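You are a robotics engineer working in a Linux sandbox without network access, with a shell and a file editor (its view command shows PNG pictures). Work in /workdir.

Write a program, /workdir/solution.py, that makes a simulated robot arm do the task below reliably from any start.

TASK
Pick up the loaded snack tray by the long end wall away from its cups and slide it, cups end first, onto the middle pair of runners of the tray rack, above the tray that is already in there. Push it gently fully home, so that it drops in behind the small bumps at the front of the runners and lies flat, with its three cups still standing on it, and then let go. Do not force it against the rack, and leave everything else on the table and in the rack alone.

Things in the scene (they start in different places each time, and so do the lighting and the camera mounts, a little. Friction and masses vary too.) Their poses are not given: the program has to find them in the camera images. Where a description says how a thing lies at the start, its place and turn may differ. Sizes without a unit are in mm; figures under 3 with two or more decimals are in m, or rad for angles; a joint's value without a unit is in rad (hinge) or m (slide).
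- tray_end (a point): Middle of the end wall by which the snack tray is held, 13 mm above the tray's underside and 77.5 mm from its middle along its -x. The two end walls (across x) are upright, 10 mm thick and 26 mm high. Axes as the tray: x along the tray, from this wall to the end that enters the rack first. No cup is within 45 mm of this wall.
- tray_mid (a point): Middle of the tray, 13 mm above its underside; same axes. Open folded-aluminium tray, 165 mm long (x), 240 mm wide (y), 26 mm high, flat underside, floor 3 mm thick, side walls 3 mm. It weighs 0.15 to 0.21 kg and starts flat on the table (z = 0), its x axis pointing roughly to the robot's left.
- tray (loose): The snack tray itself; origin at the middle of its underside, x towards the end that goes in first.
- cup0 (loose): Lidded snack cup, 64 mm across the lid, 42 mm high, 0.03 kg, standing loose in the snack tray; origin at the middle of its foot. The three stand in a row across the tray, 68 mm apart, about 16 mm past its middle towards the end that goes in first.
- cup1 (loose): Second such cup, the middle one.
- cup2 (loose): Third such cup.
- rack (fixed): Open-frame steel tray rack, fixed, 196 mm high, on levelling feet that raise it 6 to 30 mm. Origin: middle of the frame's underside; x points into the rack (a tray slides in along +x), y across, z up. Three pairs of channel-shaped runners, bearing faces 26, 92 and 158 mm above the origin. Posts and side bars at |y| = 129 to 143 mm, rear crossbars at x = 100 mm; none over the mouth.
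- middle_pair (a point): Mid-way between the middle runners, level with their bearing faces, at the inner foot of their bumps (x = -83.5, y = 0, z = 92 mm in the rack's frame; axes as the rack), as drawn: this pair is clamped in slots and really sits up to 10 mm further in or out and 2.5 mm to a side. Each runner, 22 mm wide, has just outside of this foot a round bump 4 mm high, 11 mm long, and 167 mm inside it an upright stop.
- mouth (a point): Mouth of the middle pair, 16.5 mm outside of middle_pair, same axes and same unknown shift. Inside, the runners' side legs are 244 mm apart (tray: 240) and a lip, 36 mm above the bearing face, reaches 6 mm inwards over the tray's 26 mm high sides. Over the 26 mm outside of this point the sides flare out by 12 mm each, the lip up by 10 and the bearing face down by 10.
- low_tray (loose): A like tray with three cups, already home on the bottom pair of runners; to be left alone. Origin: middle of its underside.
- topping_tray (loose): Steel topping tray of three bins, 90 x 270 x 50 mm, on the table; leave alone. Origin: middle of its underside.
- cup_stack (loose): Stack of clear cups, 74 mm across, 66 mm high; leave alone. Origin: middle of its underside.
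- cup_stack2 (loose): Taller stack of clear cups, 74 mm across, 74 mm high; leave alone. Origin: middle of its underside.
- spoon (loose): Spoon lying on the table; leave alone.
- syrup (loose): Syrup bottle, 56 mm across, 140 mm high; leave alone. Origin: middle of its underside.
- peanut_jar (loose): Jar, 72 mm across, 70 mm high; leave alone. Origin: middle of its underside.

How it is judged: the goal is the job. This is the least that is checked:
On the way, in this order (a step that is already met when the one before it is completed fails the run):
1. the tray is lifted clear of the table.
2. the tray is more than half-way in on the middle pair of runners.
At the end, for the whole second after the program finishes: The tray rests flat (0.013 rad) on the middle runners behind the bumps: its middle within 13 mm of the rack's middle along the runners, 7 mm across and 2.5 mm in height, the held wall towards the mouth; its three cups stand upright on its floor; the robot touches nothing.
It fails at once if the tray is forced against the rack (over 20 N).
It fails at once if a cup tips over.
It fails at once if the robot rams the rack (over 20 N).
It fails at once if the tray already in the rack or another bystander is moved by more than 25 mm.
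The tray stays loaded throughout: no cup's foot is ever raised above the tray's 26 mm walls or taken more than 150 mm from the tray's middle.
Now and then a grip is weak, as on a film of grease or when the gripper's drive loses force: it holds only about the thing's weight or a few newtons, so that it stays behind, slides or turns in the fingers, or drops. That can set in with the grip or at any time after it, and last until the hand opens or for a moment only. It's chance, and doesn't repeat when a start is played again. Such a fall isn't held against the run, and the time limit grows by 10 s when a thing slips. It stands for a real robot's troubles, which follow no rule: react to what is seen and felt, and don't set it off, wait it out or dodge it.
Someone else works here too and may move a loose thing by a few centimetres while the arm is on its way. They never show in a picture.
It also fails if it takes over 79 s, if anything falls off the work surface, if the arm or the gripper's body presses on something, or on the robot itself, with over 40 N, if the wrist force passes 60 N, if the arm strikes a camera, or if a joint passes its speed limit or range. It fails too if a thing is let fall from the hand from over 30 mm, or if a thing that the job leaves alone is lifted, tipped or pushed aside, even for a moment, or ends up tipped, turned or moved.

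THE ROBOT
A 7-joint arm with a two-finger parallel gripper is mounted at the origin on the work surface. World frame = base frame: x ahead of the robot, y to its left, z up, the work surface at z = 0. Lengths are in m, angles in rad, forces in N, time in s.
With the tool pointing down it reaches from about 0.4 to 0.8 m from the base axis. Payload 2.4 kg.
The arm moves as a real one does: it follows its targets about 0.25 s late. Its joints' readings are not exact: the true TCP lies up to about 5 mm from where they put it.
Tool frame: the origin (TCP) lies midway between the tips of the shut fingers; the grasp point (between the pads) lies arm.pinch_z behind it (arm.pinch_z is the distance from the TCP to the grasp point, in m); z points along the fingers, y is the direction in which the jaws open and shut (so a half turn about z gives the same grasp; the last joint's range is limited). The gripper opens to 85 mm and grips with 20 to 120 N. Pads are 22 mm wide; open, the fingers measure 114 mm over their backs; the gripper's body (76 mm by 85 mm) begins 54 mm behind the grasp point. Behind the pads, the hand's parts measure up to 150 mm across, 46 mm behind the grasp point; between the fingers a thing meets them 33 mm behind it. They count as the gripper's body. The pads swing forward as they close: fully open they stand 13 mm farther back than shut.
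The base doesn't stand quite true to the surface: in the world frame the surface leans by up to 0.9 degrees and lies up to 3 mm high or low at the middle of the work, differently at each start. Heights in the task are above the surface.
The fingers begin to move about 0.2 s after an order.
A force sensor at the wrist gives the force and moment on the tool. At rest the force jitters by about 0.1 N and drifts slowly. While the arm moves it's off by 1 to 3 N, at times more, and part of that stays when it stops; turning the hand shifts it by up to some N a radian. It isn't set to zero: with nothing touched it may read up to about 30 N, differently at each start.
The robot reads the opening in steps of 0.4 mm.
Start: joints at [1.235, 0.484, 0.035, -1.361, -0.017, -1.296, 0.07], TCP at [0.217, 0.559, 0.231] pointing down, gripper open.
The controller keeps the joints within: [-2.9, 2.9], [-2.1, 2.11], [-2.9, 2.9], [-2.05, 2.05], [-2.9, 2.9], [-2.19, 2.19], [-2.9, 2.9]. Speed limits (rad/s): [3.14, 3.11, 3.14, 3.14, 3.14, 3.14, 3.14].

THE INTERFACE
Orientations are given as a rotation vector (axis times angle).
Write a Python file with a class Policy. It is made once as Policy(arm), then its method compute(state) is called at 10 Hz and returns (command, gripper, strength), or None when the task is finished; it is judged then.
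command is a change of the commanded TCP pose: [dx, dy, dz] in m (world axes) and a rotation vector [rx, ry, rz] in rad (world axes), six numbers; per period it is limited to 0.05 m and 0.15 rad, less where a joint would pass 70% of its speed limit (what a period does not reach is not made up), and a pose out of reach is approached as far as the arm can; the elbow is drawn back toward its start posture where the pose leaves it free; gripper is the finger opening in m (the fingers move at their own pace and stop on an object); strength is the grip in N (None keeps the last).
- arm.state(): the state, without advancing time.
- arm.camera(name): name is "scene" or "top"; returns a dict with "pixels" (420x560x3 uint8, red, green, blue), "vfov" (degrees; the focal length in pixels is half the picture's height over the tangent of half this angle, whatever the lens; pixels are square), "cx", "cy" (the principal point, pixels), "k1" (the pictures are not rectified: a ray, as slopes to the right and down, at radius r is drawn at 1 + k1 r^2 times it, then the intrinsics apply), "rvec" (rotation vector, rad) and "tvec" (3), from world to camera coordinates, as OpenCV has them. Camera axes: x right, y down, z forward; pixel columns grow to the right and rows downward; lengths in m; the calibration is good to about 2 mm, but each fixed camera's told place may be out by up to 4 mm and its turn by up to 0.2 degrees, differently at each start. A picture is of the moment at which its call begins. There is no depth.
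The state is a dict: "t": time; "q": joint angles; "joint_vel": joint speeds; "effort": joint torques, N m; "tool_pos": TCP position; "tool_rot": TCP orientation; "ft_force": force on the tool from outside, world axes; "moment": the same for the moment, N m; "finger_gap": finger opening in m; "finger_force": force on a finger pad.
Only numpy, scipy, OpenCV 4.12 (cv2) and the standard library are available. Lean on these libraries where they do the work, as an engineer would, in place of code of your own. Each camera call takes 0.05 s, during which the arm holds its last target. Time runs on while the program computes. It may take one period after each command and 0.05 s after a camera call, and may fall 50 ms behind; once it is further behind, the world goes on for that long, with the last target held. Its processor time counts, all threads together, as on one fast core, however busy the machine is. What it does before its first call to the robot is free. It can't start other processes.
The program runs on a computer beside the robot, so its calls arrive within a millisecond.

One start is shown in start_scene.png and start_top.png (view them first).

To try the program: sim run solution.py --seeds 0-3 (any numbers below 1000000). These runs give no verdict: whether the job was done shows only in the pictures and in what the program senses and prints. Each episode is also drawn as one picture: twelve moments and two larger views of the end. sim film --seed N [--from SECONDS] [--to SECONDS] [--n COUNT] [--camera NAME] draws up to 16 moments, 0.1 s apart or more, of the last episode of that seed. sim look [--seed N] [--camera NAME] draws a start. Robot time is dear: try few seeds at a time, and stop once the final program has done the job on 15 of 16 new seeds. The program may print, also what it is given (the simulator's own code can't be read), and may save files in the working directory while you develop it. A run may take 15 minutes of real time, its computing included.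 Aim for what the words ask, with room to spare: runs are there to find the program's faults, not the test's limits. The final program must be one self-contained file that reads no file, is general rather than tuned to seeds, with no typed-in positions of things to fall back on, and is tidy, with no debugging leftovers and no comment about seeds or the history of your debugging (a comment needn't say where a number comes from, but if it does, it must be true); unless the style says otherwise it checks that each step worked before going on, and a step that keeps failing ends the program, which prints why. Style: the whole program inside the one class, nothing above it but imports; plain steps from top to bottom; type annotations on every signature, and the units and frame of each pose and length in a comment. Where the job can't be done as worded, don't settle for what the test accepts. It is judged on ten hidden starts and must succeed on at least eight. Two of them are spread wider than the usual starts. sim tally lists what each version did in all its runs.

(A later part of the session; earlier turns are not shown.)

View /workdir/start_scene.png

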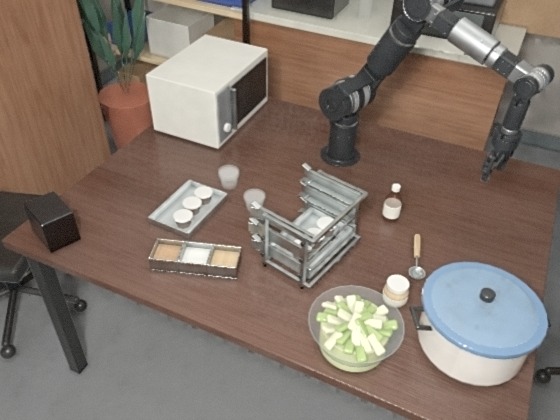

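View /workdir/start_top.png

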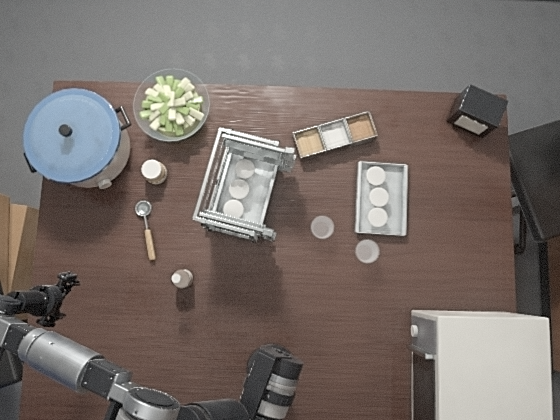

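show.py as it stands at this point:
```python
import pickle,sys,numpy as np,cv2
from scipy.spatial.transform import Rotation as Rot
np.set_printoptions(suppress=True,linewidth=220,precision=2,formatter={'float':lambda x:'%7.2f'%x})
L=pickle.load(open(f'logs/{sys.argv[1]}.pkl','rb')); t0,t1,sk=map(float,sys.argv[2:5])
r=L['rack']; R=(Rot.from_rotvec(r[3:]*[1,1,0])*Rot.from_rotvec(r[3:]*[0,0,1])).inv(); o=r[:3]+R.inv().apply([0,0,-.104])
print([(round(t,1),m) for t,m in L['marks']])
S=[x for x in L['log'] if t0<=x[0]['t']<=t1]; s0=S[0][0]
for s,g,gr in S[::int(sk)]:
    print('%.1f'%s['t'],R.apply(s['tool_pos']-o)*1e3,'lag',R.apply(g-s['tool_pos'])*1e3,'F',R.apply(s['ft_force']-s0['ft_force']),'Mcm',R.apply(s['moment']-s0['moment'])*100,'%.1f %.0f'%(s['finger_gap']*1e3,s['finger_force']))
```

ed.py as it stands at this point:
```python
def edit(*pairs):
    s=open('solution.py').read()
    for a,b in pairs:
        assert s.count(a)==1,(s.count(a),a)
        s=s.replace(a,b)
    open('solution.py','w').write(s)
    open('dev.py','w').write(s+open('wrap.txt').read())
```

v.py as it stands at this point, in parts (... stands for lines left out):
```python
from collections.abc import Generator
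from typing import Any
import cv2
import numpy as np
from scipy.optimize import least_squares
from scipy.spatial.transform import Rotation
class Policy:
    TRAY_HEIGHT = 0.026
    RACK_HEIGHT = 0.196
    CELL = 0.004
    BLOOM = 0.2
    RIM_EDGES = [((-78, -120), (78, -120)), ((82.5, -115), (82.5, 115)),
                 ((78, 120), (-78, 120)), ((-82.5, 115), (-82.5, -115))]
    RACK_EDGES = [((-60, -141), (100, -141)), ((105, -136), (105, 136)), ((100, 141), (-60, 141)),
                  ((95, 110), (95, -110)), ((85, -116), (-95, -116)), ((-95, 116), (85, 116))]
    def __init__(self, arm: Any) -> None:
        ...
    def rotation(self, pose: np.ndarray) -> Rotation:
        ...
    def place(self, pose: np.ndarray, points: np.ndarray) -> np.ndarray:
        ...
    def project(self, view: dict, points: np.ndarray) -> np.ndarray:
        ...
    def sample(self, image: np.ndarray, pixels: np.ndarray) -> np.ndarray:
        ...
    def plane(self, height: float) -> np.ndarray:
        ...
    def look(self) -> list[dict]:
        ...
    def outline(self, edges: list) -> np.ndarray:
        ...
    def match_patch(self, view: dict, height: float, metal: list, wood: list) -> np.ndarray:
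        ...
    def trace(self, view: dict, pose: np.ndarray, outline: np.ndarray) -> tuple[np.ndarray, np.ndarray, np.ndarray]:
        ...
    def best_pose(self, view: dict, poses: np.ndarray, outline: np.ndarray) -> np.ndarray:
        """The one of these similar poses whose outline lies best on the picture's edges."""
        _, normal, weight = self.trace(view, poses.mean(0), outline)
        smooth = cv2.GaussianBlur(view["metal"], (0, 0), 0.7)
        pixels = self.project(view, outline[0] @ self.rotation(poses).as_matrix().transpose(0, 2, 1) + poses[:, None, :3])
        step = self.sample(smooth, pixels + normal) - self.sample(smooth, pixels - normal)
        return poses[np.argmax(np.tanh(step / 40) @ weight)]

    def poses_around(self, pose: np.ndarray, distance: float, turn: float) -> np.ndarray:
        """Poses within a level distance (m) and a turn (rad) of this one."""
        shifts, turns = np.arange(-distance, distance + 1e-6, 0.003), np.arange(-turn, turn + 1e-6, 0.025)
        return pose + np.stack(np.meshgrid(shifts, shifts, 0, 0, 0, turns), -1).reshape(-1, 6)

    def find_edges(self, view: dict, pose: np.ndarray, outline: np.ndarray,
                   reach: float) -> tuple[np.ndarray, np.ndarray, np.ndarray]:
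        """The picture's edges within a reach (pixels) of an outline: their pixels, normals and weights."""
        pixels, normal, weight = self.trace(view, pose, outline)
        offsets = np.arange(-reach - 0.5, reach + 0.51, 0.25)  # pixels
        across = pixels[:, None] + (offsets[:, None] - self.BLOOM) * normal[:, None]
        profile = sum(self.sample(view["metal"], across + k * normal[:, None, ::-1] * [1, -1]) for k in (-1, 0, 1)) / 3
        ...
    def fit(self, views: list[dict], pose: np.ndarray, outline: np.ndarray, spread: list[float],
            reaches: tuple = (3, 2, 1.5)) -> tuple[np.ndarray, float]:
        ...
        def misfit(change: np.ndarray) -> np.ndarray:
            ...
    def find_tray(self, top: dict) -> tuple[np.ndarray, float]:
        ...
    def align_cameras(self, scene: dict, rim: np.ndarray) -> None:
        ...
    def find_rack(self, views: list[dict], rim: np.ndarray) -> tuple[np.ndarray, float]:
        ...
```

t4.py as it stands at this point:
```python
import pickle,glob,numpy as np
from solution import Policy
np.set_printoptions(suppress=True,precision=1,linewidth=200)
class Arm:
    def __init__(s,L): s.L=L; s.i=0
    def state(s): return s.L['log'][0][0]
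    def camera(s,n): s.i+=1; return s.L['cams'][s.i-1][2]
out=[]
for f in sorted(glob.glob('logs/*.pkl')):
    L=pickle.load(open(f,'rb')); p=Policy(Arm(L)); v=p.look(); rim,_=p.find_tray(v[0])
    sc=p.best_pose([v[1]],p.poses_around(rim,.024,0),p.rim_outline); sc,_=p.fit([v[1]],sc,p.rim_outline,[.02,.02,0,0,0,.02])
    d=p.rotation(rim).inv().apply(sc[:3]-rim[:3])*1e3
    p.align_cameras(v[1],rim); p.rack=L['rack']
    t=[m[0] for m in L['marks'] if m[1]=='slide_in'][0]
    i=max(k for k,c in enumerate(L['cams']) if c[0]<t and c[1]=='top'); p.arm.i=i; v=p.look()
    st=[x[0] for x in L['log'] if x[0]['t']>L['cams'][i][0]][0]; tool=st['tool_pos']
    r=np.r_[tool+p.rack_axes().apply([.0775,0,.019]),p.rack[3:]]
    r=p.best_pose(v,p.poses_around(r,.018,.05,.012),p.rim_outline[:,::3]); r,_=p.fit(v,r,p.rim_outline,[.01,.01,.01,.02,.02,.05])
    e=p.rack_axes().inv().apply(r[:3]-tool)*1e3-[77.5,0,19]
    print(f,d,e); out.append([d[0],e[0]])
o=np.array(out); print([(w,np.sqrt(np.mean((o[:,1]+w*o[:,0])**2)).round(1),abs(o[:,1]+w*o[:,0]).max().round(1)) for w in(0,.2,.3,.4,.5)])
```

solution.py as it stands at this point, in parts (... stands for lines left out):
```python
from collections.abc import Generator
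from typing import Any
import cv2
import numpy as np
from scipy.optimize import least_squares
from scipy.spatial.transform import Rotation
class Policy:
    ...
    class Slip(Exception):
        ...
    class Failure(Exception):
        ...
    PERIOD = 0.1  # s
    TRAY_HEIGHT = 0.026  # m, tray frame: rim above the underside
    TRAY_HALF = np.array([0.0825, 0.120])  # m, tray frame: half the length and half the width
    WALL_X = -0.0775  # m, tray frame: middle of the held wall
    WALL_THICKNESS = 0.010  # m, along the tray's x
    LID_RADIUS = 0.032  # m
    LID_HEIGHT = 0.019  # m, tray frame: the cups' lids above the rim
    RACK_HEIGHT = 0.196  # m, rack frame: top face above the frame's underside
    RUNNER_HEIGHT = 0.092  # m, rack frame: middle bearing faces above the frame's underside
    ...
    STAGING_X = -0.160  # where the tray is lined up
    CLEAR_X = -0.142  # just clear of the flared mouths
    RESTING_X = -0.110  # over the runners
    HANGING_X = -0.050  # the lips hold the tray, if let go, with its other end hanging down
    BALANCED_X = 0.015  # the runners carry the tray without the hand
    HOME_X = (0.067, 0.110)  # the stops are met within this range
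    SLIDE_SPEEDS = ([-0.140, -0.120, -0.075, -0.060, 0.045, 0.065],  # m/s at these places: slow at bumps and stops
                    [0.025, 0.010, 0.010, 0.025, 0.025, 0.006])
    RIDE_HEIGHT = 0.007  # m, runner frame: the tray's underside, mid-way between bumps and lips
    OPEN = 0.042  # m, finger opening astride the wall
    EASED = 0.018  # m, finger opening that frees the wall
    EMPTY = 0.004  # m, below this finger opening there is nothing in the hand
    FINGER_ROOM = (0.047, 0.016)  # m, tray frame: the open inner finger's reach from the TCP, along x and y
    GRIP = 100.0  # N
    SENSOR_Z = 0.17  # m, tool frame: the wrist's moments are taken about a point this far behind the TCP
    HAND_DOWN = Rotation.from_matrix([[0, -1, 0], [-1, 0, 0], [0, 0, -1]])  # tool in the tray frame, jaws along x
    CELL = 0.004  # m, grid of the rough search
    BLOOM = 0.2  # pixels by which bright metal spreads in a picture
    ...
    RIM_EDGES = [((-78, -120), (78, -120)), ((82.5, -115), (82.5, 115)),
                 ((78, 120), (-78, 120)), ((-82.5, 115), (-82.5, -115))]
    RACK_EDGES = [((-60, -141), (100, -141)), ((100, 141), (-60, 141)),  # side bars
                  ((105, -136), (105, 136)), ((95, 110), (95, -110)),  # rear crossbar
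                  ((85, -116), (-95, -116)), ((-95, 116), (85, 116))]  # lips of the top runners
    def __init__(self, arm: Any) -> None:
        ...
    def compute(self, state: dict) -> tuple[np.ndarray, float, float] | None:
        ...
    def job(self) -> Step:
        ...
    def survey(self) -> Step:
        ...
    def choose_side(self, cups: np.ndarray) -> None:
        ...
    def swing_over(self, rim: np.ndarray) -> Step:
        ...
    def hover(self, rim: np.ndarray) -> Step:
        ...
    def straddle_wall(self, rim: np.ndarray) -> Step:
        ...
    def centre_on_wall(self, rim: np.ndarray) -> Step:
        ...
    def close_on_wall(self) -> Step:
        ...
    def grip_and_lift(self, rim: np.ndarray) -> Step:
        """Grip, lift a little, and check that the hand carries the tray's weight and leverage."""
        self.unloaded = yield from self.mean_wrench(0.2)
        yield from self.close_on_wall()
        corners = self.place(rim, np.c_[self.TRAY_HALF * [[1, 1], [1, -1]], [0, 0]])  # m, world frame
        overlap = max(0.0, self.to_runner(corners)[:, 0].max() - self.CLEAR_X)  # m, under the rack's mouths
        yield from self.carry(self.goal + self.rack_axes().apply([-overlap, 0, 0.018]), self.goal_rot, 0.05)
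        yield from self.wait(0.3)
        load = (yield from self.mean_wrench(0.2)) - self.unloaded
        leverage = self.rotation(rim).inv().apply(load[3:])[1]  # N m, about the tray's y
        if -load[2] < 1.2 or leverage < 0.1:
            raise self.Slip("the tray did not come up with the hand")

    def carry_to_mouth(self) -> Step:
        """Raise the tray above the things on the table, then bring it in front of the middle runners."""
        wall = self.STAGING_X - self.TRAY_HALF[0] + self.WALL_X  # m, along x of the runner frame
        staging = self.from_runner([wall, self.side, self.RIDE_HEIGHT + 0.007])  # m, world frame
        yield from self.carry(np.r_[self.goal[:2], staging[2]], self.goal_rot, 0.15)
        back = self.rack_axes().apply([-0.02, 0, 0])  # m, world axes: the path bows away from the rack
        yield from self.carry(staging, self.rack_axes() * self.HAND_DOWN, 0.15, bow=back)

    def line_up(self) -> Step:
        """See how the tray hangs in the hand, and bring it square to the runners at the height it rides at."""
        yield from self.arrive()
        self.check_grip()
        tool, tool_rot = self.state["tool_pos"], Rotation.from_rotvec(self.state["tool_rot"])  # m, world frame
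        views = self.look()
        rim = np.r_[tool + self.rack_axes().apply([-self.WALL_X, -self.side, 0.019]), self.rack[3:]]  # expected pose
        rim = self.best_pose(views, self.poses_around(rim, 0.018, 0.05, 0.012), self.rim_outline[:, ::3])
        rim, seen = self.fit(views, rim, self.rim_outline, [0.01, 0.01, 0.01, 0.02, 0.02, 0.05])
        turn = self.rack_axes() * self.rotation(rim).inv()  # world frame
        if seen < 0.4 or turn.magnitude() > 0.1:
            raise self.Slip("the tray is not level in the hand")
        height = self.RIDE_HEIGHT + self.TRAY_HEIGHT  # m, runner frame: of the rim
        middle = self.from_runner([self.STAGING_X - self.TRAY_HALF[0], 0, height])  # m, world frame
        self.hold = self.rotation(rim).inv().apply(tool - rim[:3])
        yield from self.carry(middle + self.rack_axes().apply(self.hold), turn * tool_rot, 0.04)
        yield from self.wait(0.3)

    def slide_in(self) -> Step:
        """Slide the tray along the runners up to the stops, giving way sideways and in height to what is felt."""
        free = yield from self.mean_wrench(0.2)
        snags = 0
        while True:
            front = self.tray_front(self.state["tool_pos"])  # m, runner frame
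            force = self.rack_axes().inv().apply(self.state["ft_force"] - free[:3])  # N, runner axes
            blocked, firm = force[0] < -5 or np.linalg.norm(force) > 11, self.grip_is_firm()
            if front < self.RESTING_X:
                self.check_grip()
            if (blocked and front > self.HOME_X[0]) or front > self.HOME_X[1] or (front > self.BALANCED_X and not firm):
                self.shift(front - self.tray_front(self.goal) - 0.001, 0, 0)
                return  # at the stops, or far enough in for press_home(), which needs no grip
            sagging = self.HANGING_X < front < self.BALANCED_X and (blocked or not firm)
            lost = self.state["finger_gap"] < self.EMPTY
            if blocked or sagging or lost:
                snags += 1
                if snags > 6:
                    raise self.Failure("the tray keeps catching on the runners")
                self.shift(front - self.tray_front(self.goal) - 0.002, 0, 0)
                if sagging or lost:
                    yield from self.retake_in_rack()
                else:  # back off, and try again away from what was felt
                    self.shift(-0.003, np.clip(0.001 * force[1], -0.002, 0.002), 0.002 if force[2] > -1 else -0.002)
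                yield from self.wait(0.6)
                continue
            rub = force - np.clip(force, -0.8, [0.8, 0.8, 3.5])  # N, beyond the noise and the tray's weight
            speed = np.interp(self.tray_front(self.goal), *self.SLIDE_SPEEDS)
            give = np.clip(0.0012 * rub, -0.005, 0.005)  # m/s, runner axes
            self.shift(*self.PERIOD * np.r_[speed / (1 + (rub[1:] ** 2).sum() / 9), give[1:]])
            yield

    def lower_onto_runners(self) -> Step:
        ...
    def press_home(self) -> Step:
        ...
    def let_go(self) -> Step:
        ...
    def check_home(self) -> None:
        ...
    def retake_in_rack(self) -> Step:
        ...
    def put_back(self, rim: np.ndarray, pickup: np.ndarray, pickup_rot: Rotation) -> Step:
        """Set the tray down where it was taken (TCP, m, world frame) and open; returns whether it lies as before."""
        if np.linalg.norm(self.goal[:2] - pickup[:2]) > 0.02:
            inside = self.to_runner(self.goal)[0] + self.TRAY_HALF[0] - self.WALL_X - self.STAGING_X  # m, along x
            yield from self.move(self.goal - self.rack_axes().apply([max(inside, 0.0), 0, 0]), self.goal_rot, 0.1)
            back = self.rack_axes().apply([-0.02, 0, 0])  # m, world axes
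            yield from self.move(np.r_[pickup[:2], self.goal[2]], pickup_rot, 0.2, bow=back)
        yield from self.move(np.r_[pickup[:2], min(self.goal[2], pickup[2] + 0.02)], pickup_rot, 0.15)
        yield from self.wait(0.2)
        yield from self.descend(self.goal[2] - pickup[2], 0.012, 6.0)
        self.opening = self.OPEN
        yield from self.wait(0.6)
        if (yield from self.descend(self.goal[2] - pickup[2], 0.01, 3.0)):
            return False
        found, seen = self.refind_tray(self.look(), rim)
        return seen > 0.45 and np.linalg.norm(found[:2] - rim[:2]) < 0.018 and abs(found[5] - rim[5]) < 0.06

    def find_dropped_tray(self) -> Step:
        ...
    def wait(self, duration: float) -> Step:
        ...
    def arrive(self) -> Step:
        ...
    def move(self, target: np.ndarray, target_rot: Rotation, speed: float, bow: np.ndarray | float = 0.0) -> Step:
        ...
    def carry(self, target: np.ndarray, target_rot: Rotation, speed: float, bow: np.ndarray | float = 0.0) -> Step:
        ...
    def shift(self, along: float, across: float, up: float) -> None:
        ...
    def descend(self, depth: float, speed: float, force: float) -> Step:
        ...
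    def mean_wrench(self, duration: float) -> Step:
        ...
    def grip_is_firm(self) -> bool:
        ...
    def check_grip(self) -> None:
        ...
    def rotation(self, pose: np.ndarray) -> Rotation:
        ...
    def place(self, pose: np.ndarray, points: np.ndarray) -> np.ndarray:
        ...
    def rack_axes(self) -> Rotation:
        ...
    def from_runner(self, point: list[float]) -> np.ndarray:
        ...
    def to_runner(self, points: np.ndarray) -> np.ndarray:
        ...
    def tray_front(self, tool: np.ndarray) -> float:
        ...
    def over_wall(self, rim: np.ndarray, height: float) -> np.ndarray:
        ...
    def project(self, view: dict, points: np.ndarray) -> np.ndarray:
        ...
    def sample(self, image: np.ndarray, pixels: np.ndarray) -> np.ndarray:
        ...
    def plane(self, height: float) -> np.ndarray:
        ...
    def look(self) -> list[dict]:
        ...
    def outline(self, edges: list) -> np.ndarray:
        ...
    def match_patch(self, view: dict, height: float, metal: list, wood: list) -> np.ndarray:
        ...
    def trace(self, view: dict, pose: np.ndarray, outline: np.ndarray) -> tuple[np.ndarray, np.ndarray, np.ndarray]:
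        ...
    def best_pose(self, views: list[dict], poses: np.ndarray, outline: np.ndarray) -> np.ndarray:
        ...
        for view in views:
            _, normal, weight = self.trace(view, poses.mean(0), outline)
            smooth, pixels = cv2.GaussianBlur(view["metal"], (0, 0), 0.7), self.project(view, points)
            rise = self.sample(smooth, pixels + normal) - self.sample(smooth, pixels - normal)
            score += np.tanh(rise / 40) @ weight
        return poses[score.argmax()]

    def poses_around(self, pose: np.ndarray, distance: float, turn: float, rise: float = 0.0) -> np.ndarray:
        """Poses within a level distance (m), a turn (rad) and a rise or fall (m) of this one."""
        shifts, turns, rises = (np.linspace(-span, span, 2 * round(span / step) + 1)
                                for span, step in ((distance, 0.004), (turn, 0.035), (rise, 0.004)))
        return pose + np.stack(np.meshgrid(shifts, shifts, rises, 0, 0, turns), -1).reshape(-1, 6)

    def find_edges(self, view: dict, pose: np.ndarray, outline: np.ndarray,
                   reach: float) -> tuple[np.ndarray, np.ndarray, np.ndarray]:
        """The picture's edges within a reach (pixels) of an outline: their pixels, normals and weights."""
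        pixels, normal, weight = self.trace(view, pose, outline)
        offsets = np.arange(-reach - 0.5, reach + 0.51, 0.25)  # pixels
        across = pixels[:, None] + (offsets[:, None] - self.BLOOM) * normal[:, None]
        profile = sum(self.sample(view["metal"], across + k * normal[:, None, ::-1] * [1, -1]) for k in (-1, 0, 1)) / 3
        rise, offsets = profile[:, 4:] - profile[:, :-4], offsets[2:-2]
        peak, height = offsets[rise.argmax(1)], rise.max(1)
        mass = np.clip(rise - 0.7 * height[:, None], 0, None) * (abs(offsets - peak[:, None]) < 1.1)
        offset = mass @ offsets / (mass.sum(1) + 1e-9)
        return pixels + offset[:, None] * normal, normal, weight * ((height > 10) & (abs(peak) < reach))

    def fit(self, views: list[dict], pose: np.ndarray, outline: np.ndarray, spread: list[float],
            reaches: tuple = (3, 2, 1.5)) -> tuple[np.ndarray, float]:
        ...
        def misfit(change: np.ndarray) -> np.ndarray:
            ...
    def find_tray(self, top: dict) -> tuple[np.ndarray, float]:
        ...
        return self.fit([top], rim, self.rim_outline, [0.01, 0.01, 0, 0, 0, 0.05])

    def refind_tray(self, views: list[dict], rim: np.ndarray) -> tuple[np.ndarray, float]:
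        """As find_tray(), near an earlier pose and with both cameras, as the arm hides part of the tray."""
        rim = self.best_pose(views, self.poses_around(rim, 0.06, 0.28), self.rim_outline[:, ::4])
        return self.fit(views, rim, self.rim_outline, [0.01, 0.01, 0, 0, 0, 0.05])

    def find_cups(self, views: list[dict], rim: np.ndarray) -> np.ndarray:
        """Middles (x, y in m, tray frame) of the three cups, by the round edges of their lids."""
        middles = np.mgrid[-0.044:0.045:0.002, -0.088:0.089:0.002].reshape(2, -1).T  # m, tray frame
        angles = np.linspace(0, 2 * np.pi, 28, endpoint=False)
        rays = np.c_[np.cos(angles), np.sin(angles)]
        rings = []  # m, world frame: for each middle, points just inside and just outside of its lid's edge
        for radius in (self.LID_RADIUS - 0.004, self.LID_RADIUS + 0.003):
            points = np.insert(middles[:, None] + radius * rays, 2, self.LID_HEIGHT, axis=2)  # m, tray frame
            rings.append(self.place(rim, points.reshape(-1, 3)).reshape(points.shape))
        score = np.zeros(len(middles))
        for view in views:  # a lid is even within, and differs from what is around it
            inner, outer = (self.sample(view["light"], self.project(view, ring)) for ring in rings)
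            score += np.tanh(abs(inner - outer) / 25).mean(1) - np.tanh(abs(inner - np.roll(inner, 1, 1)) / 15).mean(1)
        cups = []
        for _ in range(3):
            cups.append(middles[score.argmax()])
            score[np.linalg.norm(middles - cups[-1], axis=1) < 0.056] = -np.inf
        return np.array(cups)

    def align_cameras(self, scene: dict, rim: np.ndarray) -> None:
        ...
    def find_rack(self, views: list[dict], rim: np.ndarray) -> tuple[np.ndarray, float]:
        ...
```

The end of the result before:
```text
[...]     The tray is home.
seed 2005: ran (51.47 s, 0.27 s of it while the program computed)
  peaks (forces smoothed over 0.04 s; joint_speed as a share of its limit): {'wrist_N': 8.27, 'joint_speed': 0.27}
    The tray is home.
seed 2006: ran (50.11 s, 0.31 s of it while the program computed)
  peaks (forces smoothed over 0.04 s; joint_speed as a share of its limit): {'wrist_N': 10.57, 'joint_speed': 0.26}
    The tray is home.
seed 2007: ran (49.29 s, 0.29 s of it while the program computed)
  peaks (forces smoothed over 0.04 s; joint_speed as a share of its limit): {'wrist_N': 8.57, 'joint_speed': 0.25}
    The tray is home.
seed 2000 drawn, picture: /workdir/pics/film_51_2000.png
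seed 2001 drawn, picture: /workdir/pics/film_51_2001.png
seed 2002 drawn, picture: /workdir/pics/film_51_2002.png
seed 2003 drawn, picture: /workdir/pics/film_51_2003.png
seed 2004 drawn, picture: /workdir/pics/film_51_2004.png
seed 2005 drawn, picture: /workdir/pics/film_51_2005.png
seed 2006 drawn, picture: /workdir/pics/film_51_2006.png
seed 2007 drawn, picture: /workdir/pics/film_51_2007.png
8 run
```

```bash
cd /workdir; sim film --seed 2001 --from 16 --to 33 --n 12; sim run dev.py --seeds 2001 | grep -v printed
```

```text
picture: /workdir/pics/part_1_2001.png
seed 2001: ran (47.98 s, 0.28 s of it while the program computed)
  peaks (forces smoothed over 0.04 s; joint_speed as a share of its limit): {'wrist_N': 9.44, 'joint_speed': 0.23}
    tag 34857
       fit t6.4 [-390.3 -101.9 -107.2] [-0.02 -0.72 12.14] 0.81 tcp-> [ 67.9  55.6 -34.1]
    12.3 straddle_wall tcp [-457.1 -157.4 -102.5] front -374.6 F [-0.4 -0.3 -1. ] [1.5 3.4 9.2]
    14.7 centre_on_wall tcp [-460.9 -158.1 -101.8] front -378.4 F [-1.  -0.4 -0.6] [0.1 0.3 0.4]
       fit t20.7 [-239.4    1.7    8.1] [ 0.06  0.15 -0.01] 0.77 tcp-> [80.6 41.9 19.8]
    38.3 slide_in tcp [-79.5 -42.2  13.4] front 83.5 F [-5.4 -1.6 -0.7] [0.6 0.5 1.1]
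    40.7 lower_onto_runners tcp [-80.1 -42.5   6.3] front 82.9 F [ 0.  -1.2 -1.6] [7.5 0.3 4.3]
    43.5 press_home tcp [-75.7 -42.2   7.6] front 87.3 F [-5.9 -1.6 -5.2] [0.8 0.3 0. ]
       fit t46.6 [-0.4  0.   0. ] [-0.   -0.    0.64] 1.0 tcp-> [ 299.6   41.9 -101.6]
    The tray is home.
seed 2001 drawn, picture: /workdir/pics/film_52_2001.png
1 run
```

View /workdir/pics/part_1_2001.png

View /workdir/pics/film_51_2001.png

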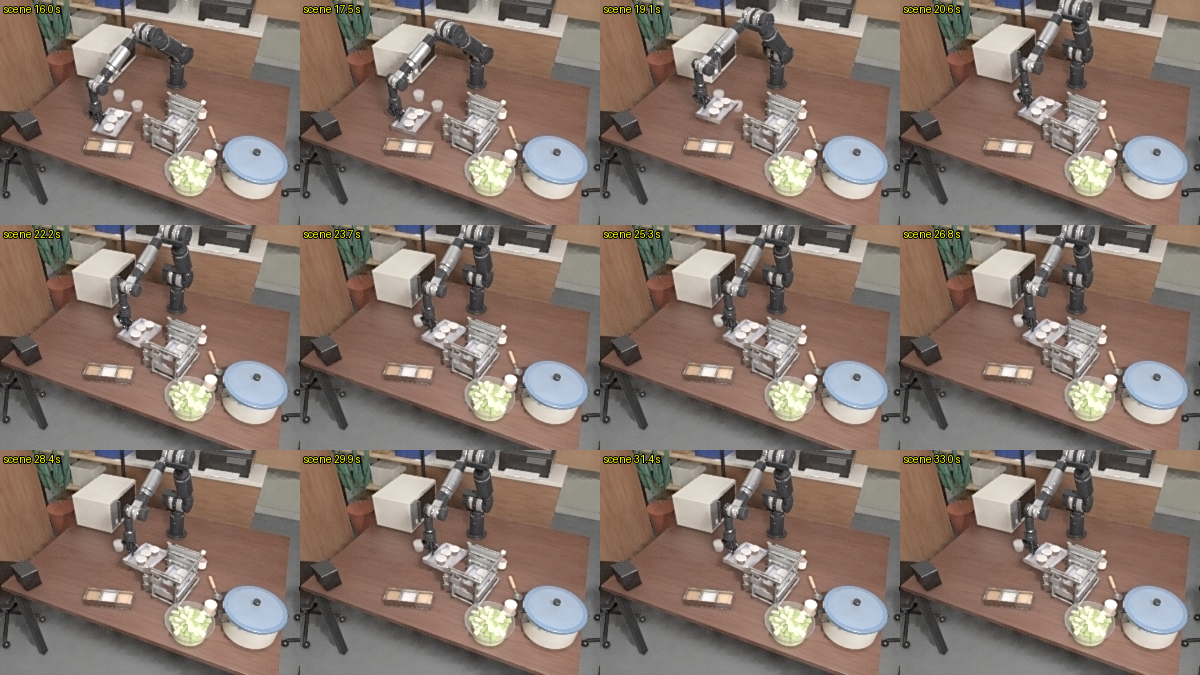

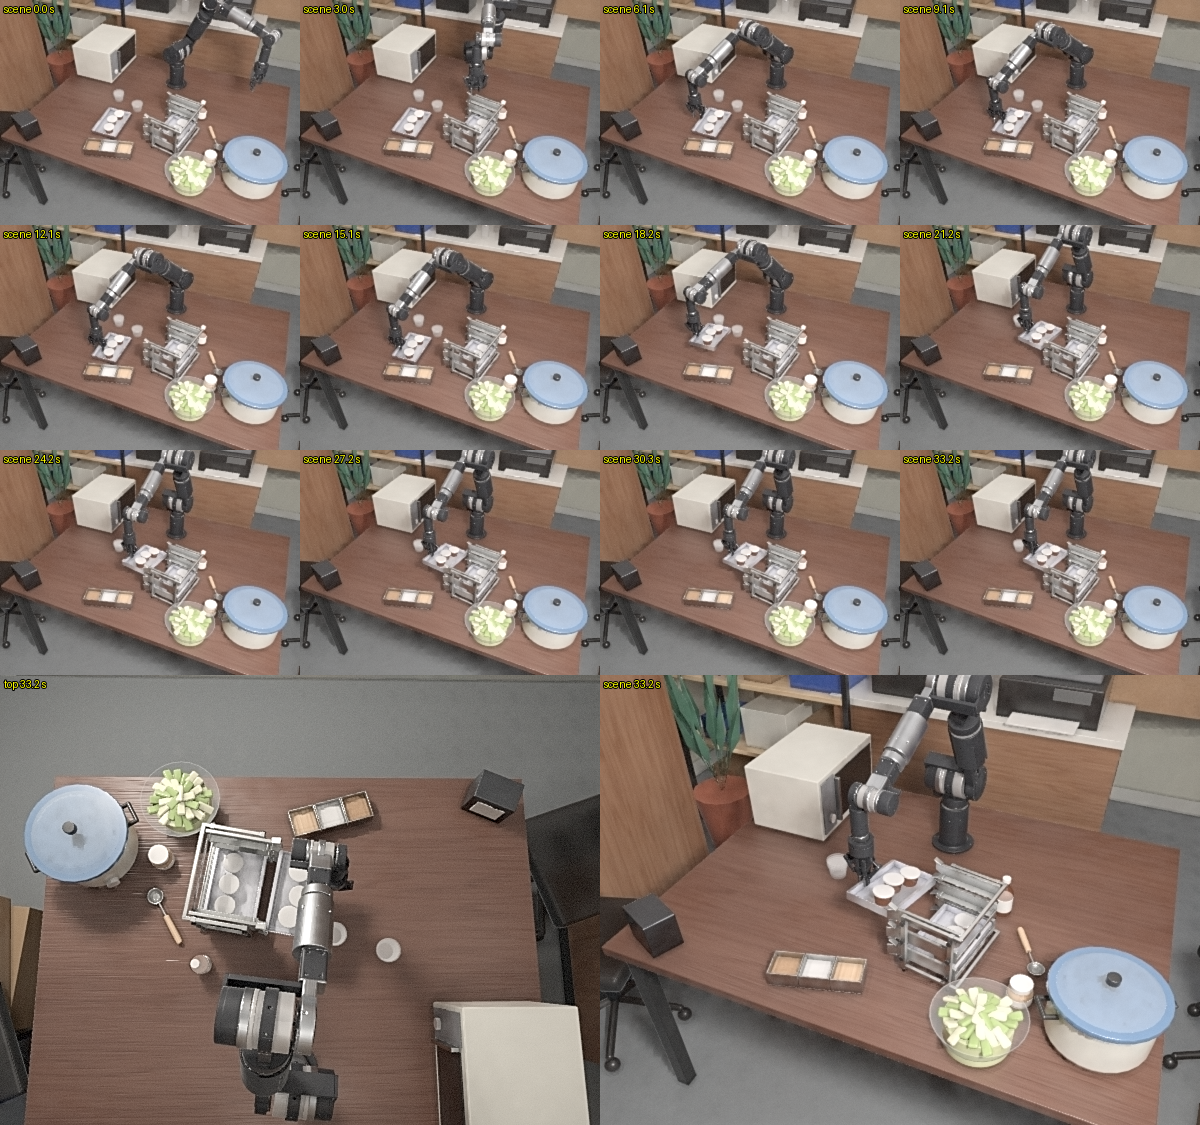

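```bash
cd /workdir; sim film --seed 2001 --from 16 --to 33 --n 12; python3 -c "
import cv2,numpy as np,glob,os
a=cv2.imread('pics/part_1_2001.png'); f=max(glob.glob('pics/part_*_2001.png'),key=os.path.getmtime); print(f); b=cv2.imread(f)
def row(im): return np.hstack([im[(k//4)*225+70:(k//4)*225+160,(k%4)*300+80:(k%4)*300+190] for k in range(6)])
cv2.imwrite('m.png',cv2.resize(np.vstack([row(a),row(b)]),None,fx=3,fy=3,interpolation=cv2.INTER_CUBIC))
"; python3 show.py 34857 14.7 24 2; sim tally | tail -5
```

View /workdir/m.png

```text
picture: /workdir/pics/part_2_2001.png
pics/part_2_2001.png
[(0.0, 'swing_over'), (4.5, 'hover'), (6.4, 'straddle_wall'), (12.3, 'centre_on_wall'), (14.7, 'grip_and_lift'), (17.0, 'carry_to_mouth'), (20.1, 'line_up'), (21.5, 'slide_in'), (38.3, 'lower_onto_runners'), (40.7, 'press_home'), (43.5, 'let_go'), (46.6, None)]
14.8 [-460.90 -158.15 -101.79] lag [  -0.45    0.05   -0.41] F [   0.00    0.00    0.00] Mcm [   0.00    0.00    0.00] 17.9 0
15.0 [-460.94 -158.20 -101.83] lag [  -0.41    0.09   -0.37] F [   0.02   -0.09    0.03] Mcm [   0.39    0.05    0.22] 17.9 0
15.2 [-461.18 -158.30 -101.55] lag [  -0.17    0.20   -0.65] F [   2.25    0.32    9.68] Mcm [   3.28  -29.54    0.18] 7.8 101
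15.4 [-461.20 -158.35 -101.53] lag [  -0.15    0.24   -0.67] F [   0.73    0.11    2.00] Mcm [   0.97   18.09    1.61] 7.8 100
15.6 [-461.21 -158.36 -101.53] lag [  -0.14    0.25   -0.67] F [   0.87    1.37    3.91] Mcm [  22.53   14.84    5.17] 7.8 100
15.8 [-461.19 -158.39 -101.54] lag [  -0.16    0.28    1.98] F [   0.82    1.22    4.12] Mcm [  23.54   16.53    0.48] 7.8 100
16.0 [-461.21 -158.41 -101.52] lag [  -0.14    0.31    8.32] F [   0.20    1.25    2.33] Mcm [  21.81   25.35    2.78] 7.8 100
16.2 [-460.69 -157.61  -98.80] lag [  -0.66   -0.49   11.97] F [   0.01   -0.65   -3.70] Mcm [ -16.06   20.14    2.12] 7.8 99
16.4 [-460.81 -157.24  -91.75] lag [  -0.54   -0.86    7.55] F [   0.20   -0.30   -2.95] Mcm [ -15.85   20.39    0.79] 7.8 99
16.6 [-461.00 -158.14  -85.92] lag [  -0.35    0.03    1.72] F [  -0.14   -1.08   -2.54] Mcm [ -15.60   20.29    2.65] 7.8 99
16.8 [-461.11 -158.09  -84.34] lag [  -0.24   -0.02    0.14] F [  -0.36   -0.66   -2.82] Mcm [ -15.19   22.08    2.25] 7.8 99
17.0 [-461.04 -158.11  -84.07] lag [  -0.34    0.01    1.82] F [  -0.28   -0.65   -2.90] Mcm [ -15.73   20.83    1.99] 7.8 99
17.2 [-460.97 -158.08  -83.57] lag [  -0.60   -0.05   15.99] F [  -0.26   -0.63   -3.24] Mcm [ -16.44   21.90    1.54] 7.8 99
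17.4 [-461.01 -157.93  -76.80] lag [  -0.86   -0.22   33.89] F [  -0.23   -0.28   -3.57] Mcm [ -16.29   21.84    1.94] 7.8 99
17.6 [-461.34 -158.30  -58.40] lag [  -0.86    0.12   42.35] F [  -0.10   -0.54   -3.21] Mcm [ -15.61   22.02    1.02] 7.8 99
17.8 [-461.74 -158.63  -33.22] lag [  -0.73    0.43   37.66] F [   0.07   -0.96   -2.69] Mcm [ -16.02   20.05    0.08] 7.8 99
18.0 [-462.05 -158.73   -9.10] lag [  -0.50    0.52   21.19] F [   0.49   -0.47   -2.87] Mcm [ -14.31   21.95    2.89] 7.8 99
18.2 [-462.21 -158.66    6.53] lag [   1.60    3.34    5.60] F [  -0.04   -0.08   -2.62] Mcm [ -15.88   19.25    0.11] 7.8 99
18.4 [-461.87 -158.16   11.67] lag [   7.02   11.24    0.60] F [  -0.09   -1.10   -2.94] Mcm [ -19.80   20.50    1.51] 7.8 99
18.6 [-458.25 -152.52   12.19] lag [  13.01   18.68    0.30] F [  -0.03   -0.80   -2.90] Mcm [ -16.50   22.20   -0.07] 7.8 99
18.8 [-451.29 -142.52   12.65] lag [  20.29   25.16    0.10] F [  -0.17   -0.99   -3.16] Mcm [ -15.34   22.14    5.12] 7.8 99
19.0 [-439.92 -128.61   13.10] lag [  28.64   29.51   -0.05] F [  -0.58   -1.48   -2.55] Mcm [ -15.22   22.28    5.40] 7.8 99
19.2 [-423.89 -111.82   13.51] lag [  36.94   30.98   -0.17] F [  -0.09   -0.99   -3.08] Mcm [ -12.57   22.27    3.60] 7.8 99
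19.4 [-402.72  -93.75   13.94] lag [  41.27   29.39   -0.33] F [   0.29   -1.46   -2.86] Mcm [ -10.53   21.45    5.99] 7.8 99
19.6 [-378.13  -76.16   14.32] lag [  38.61   24.88   -0.50] F [  -0.01   -1.24   -2.84] Mcm [  -8.30   20.77    7.56] 7.8 99
19.8 [-353.99  -60.81   14.60] lag [  28.96   17.92   -0.65] F [   0.13   -0.53   -2.75] Mcm [  -6.67   20.31    8.15] 7.8 99
20.0 [-334.81  -49.37   14.51] lag [  14.81    9.37   -0.51] F [  -0.49   -0.20   -3.34] Mcm [  -4.27   19.19   11.10] 7.8 99
20.2 [-323.70  -42.70   14.42] lag [   3.70    2.70   -0.42] F [  -0.37   -0.96   -3.32] Mcm [  -3.84   19.24   13.47] 7.8 99
20.4 [-320.60  -40.68   14.32] lag [   0.60    0.68   -0.32] F [  -0.30   -0.56   -2.74] Mcm [  -5.22   20.55   13.58] 7.8 99
20.6 [-320.12  -40.24   14.25] lag [   0.12    0.24   -0.25] F [  -0.39   -0.63   -2.83] Mcm [  -5.08   19.52   14.52] 7.8 99
20.9 [-319.78  -40.14   14.35] lag [  -1.72   -0.85   -0.83] F [  -0.31   -0.73   -2.69] Mcm [  -5.67   19.40   12.05] 7.8 99
21.1 [-319.62  -40.25   14.32] lag [  -3.37   -1.72   -1.28] F [  -0.43   -0.52   -2.71] Mcm [  -4.40   21.70   12.64] 7.8 99
21.3 [-321.32  -40.72   14.09] lag [  -1.67   -1.25   -1.05] F [  -0.64   -0.81   -2.65] Mcm [  -4.55   21.48   14.28] 7.8 99
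21.5 [-322.91  -41.63   13.62] lag [  -0.08   -0.34   -0.59] F [  -0.35   -0.60   -2.82] Mcm [  -5.80   20.57   14.16] 7.8 99
21.7 [-323.22  -41.83   13.47] lag [   2.73   -0.13   -0.43] F [  -0.51   -0.62   -3.04] Mcm [  -5.27   21.46   12.48] 7.8 99
21.9 [-322.67  -42.00   13.41] lag [   7.18    0.03   -0.38] F [  -0.28   -0.60   -3.10] Mcm [  -6.33   18.88   12.27] 7.8 99
22.1 [-319.28  -42.47   13.40] lag [   8.79    0.50   -0.37] F [  -0.48   -1.03   -2.90] Mcm [  -5.66   20.39   12.82] 7.8 99
22.3 [-313.55  -42.70   13.15] lag [   8.06    0.73   -0.12] F [  -0.36   -0.77   -2.85] Mcm [  -5.52   18.88   12.64] 7.8 99
22.5 [-308.35  -42.17   13.00] lag [   7.86    0.20    0.04] F [  -0.14   -0.95   -2.58] Mcm [  -5.14   20.80   12.59] 7.8 99
22.7 [-303.47  -42.14   13.34] lag [   7.43    0.18   -0.30] F [  -0.42   -0.33   -2.73] Mcm [  -5.03   21.43    9.21] 7.8 99
22.9 [-298.72  -42.10   13.38] lag [   6.49    0.13   -0.34] F [  -0.41   -1.04   -2.66] Mcm [  -4.01   22.15   12.54] 7.8 99
23.1 [-294.52  -42.09   13.39] lag [   5.55    0.12   -0.36] F [  -0.65   -0.79   -3.00] Mcm [  -5.08   20.63   13.68] 7.8 99
23.3 [-290.92  -42.07   13.39] lag [   4.74    0.11   -0.35] F [  -0.46   -0.67   -3.12] Mcm [  -5.39   19.26   13.96] 7.8 99
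23.5 [-287.81  -42.09   13.40] lag [   4.01    0.12   -0.36] F [  -0.55   -0.52   -2.98] Mcm [  -6.43   20.21   11.01] 7.8 99
23.7 [-285.16  -42.06   13.40] lag [   3.43    0.10   -0.36] F [  -0.66   -0.68   -2.75] Mcm [  -4.38   23.10   10.61] 7.8 99
23.9 [-282.86  -42.05   13.40] lag [   3.12    0.08   -0.36] F [  -0.34   -0.70   -3.06] Mcm [  -5.54   20.42   14.12] 7.8 99
version 7, devi.py: 3 runs, on seeds 1-3; peak wrist force 14 N, highest fall 12 mm, largest shift of a thing to be left alone 0 mm
version 8, devi.py: 2 runs, on seeds 2-3; peak wrist force 14 N, highest fall 2 mm, largest shift of a thing to be left alone 0 mm
version 9, dev.py: 2 runs, on seeds 1-2; peak wrist force 12 N, highest fall 0 mm, largest shift of a thing to be left alone 0 mm
version 10, dev.py: 4 runs, on seeds 12,132,151,2001; peak wrist force 15 N, highest fall 0 mm, largest shift of a thing to be left alone 0 mm
version 11, solution.py as it stands: 8 runs, on seeds 2000-2007; peak wrist force 11 N, highest fall 2 mm, largest shift of a thing to be left alone 0 mm
```

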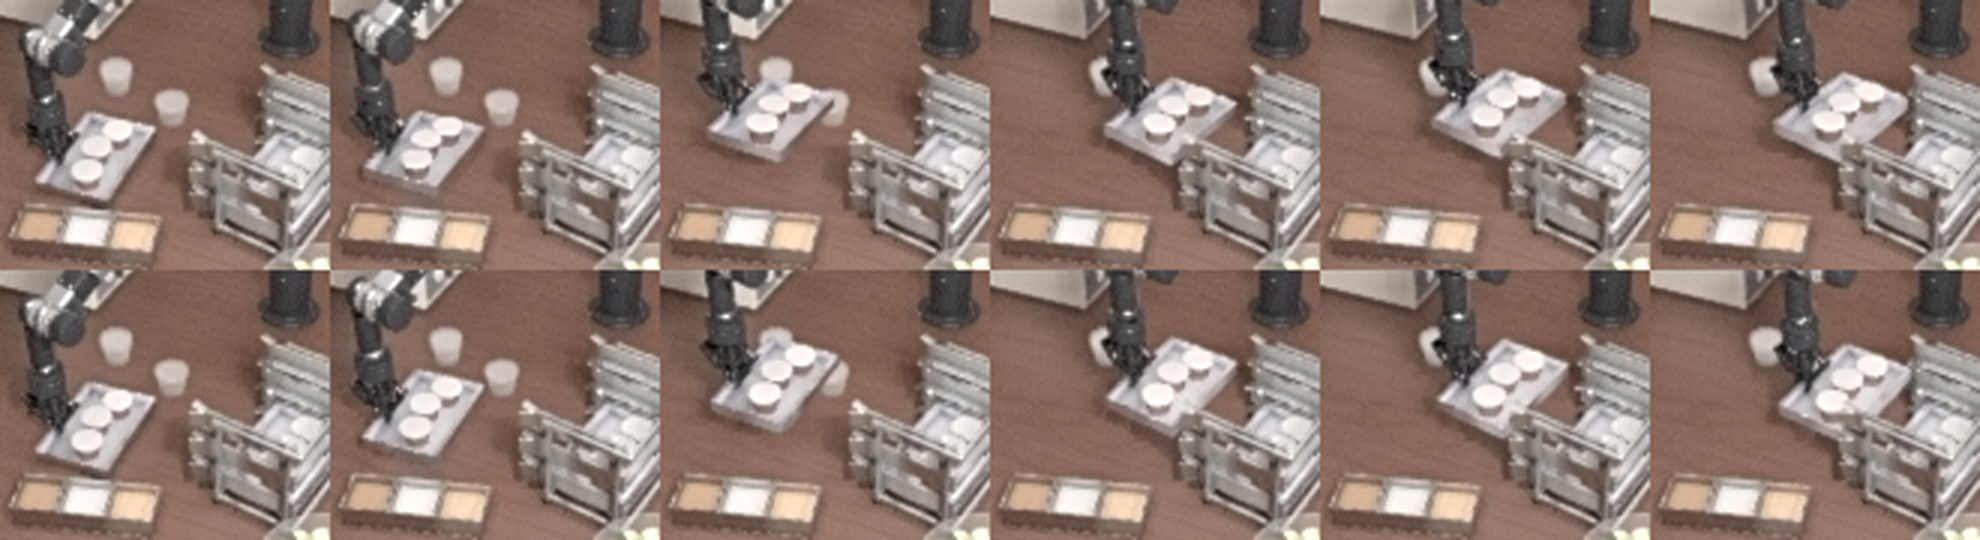

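```bash
cd /workdir; python3 - <<'E'
from ed import edit
s=open('solution.py').read()
def between(a,b): return s[s.index(a):s.index(b)]
edit((between('    def line_up','    def slide_in'),
'''    def line_up(self) -> Step:
        """See how the tray hangs in the hand, and bring it square to the runners at the height it rides at."""
        yield from self.arrive()
        self.check_grip()
        tool, tool_rot = self.state["tool_pos"], Rotation.from_rotvec(self.state["tool_rot"])  # m, world frame
        rim = self.check_level(self.rack)
        self.hold = self.rotation(rim).inv().apply(tool - rim[:3])
        turn = self.rack_axes() * self.rotation(rim).inv()  # world frame
        height = self.RIDE_HEIGHT + self.TRAY_HEIGHT  # m, runner frame: of the rim
        middle = self.from_runner([self.STAGING_X - self.TRAY_HALF[0], 0, height])  # m, world frame
        yield from self.carry(middle + self.rack_axes().apply(self.hold), turn * tool_rot, 0.04)
        yield from self.wait(0.3)

    def check_level(self, level: np.ndarray) -> np.ndarray:
        """The held tray's pose; raises Slip if it has slid in the fingers or turned from the axes of this pose."""
        tool = self.state["tool_pos"]  # m, world frame
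        rim, seen = self.find_held_tray(self.look(), tool, level)
        turned = (self.rotation(level).inv() * self.rotation(rim)).magnitude()
        depth = self.rotation(rim).inv().apply(rim[:3] - tool)[2]  # m, tray frame: of the TCP below the rim
        if seen < 0.5 or turned > 0.06 or depth < 0.008:
            raise self.Slip("the tray has turned or slid in the fingers")
        return rim

'''),
('''            raise self.Slip("the tray did not come up with the hand")
''','''            raise self.Slip("the tray did not come up with the hand")
        self.check_level(rim)
'''),
('check that the hand carries the tray\'s weight and leverage."""','check that the hand carries the tray\'s weight and leverage, and holds it level."""'),
('''                else:  # back off, and try again away from what was felt
''','''                elif front < self.RESTING_X or (front < self.HANGING_X and snags % 3 == 0):  # back out and look again
                    out = self.rack_axes().apply([self.STAGING_X - front, 0, 0])  # m, world axes
                    yield from self.move(self.goal + out, self.goal_rot, 0.05)
                    yield from self.line_up()
                else:  # back off, and try again away from what was felt
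'''),
('''    def find_cups''','''    def find_held_tray(self, views: list[dict], tool: np.ndarray, level: np.ndarray) -> tuple[np.ndarray, float]:
        """As find_tray(), in the hand (TCP, m, world frame), rolled or drooping from the axes of a level pose."""
        grid = np.mgrid[-0.008:0.009:0.004, -0.008:0.009:0.004, 0.004:0.025:0.004, -0.32:0.33:0.04, 0:0.21:0.05, 0:1]
        shifts, tilts = np.split(grid.reshape(6, -1).T, 2, axis=1)  # m and rad, tray frame
        axes = self.rotation(level)
        middles = Rotation.from_rotvec(tilts).apply(shifts - [self.WALL_X + self.aim, self.side, 0])  # m, from the TCP
        poses = np.c_[tool + axes.apply(middles), level[3:] + axes.apply(tilts) * [1, 1, 0]]
        rim = self.best_pose(views, poses, self.rim_outline[:, ::3])
        return self.fit(views, rim, self.rim_outline, [0.01, 0.01, 0.01, 0.02, 0.02, 0.05])

    def find_cups'''),
('''            yield from self.move(np.r_[pickup[:2], self.goal[2]], pickup_rot, 0.2, bow=back)
        yield from self.move(np.r_[pickup[:2], min(self.goal[2], pickup[2] + 0.02)], pickup_rot, 0.15)
        yield from self.wait(0.2)
        yield from self.descend(self.goal[2] - pickup[2], 0.012, 6.0)
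''','''            yield from self.move(self.goal + [0, 0, 0.035], self.goal_rot, 0.2)  # a turned tray hangs lower
            yield from self.move(np.r_[pickup[:2], self.goal[2]], pickup_rot, 0.2, bow=back)
        yield from self.move(np.r_[pickup[:2], min(self.goal[2], pickup[2] + 0.03)], pickup_rot, 0.15)
        yield from self.wait(0.2)
        yield from self.descend(self.goal[2] - pickup[2], 0.014, 11.0)
'''),
(between('    def poses_around','    def find_edges'),'''    def poses_around(self, pose: np.ndarray, distance: float, turn: float) -> np.ndarray:
        """Poses within a level distance (m, world axes) and a turn (rad) of this one."""
        shifts = np.linspace(-distance, distance, 2 * round(distance / 0.004) + 1)  # m, world axes
        turns = np.linspace(-turn, turn, 2 * round(turn / 0.035) + 1)  # rad, about the world's z
        return pose + np.stack(np.meshgrid(shifts, shifts, 0, 0, 0, turns), -1).reshape(-1, 6)

'''),
)
E
awk 'length>120' solution.py
cat > t8.py <<'E'
import pickle,glob,numpy as np,time
from solution import Policy
np.set_printoptions(suppress=True,precision=1,linewidth=200)
class Arm:
    def __init__(s,L): s.L=L; s.i=0
    def state(s): return s.L['log'][0][0]
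    def camera(s,n): s.i+=1; return s.L['cams'][s.i-1][2]
for f in sorted(glob.glob('logs/*.pkl')):
    L=pickle.load(open(f,'rb')); p=Policy(Arm(L)); v=p.look(); rim,_=p.find_tray(v[0]); p.align_cameras(v[1],rim); p.rack=L['rack']
    t=[m[0] for m in L['marks'] if m[1]=='slide_in'][0]
    i=max(k for k,c in enumerate(L['cams']) if c[0]<t and c[1]=='top'); p.arm.i=i; v=p.look()
    tool=[x[0] for x in L['log'] if x[0]['t']>L['cams'][i][0]][0]['tool_pos']; p.side=round(p.to_runner(tool)[1]/.005)*.005
    if abs(p.side)<.02: p.side=0
    o=[]
    for roll in(0,.1,-.18,.28):
        lv=p.rack.copy(); lv[3:5]+=p.rack_axes().apply([roll,0,0])[:2]; t0=time.time()
        r,q=p.find_held_tray(v,tool,lv)
        o.append('%s %.2f'%(np.degrees((p.rotation(lv).inv()*p.rotation(r)).as_rotvec()),q))
        if not roll: o.append('d%.0f %.2fs'%(1e3*p.rotation(r).inv().apply(r[:3]-tool)[2],time.time()-t0))
    print(f,*o,sep=' | ')
E
python3 t8.py
```

```text
logs/05122.pkl | [-0.6 -0.6 -0.3] 0.73 | d19 0.12s | [-6.4 -0.7 -0.3] 0.73 | [ 9.7 -0.6 -0.3] 0.74 | [-16.6  -0.7  -0.2] 0.73
logs/05724.pkl | [-0.7 -0.3 -0. ] 0.73 | d23 0.09s | [-6.4 -0.2 -0. ] 0.74 | [ 9.6 -0.2 -0. ] 0.74 | [-16.7  -0.2  -0.1] 0.74
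logs/09740.pkl | [ 0.4  0.9 -0.1] 0.80 | d19 0.09s | [-5.3  0.9 -0.2] 0.80 | [10.7  0.9  0. ] 0.80 | [-15.7   0.9  -0.4] 0.79
logs/14078.pkl | [ 6.5 -0.3 -0.1] 0.64 | d9 0.09s | [ 0.8 -0.2 -0. ] 0.65 | [16.8 -0.2 -0.1] 0.64 | [-9.6 -0.2  0. ] 0.64
logs/16418.pkl | [ 1.3  0.4 -0.1] 0.79 | d20 0.09s | [-4.5  0.4 -0.1] 0.79 | [11.6  0.4 -0. ] 0.79 | [-14.7   0.4  -0.1] 0.79
logs/17065.pkl | [ 0.6 -0.  -0.1] 0.68 | d19 0.08s | [-5.2 -0.1 -0.1] 0.68 | [10.9 -0.1 -0.1] 0.68 | [-15.5  -0.   -0.1] 0.68
logs/17379.pkl | [ 0.6 -0.3 -0.5] 0.66 | d22 0.09s | [-5.1 -0.2 -0.4] 0.65 | [11.  -0.1 -0.3] 0.64 | [-15.4  -0.4  -0.5] 0.66
logs/17601.pkl | [ 1.1  0.1 -0.1] 0.77 | d16 0.09s | [-4.7  0.1 -0.1] 0.77 | [11.3 -0.1 -0.1] 0.78 | [-15.    0.1  -0.1] 0.77
logs/18653.pkl | [-0.1  0.5 -0.2] 0.80 | d17 0.09s | [-5.8  0.4 -0.2] 0.80 | [10.2  0.4 -0.1] 0.80 | [-16.1   0.4  -0.2] 0.79
logs/19602.pkl | [-0.1  0.1  0.2] 0.72 | d24 0.09s | [-5.9  0.1  0.2] 0.71 | [10.2  0.1  0.1] 0.71 | [-16.1   0.1   0.3] 0.72
logs/20176.pkl | [0.2 0.  0.2] 0.77 | d21 0.09s | [-5.5  0.   0.2] 0.77 | [10.5 -0.   0.3] 0.77 | [-15.9   0.    0.2] 0.77
logs/21321.pkl | [ 0.8 -0.1  0. ] 0.73 | d18 0.08s | [-5.  -0.5  0. ] 0.74 | [11.1 -0.1 -0. ] 0.73 | [-15.2  -0.4   0.1] 0.73
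logs/21952.pkl | [ 0.3  0.8 -0.1] 0.79 | d19 0.09s | [-5.5  0.7 -0.2] 0.80 | [10.6  0.7 -0. ] 0.80 | [-15.8   0.7  -0.3] 0.80
logs/32980.pkl | [ 1.  -0.4 -0.2] 0.75 | d19 0.09s | [-4.7 -0.5 -0.2] 0.75 | [11.4 -0.4 -0.1] 0.76 | [-15.   -0.5  -0.2] 0.75
logs/34857.pkl | [ 0.1  0.1 -0. ] 0.77 | d20 0.09s | [-5.6  0.1 -0.1] 0.77 | [10.4  0.1  0. ] 0.77 | [-16.    0.1  -0.1] 0.77
```

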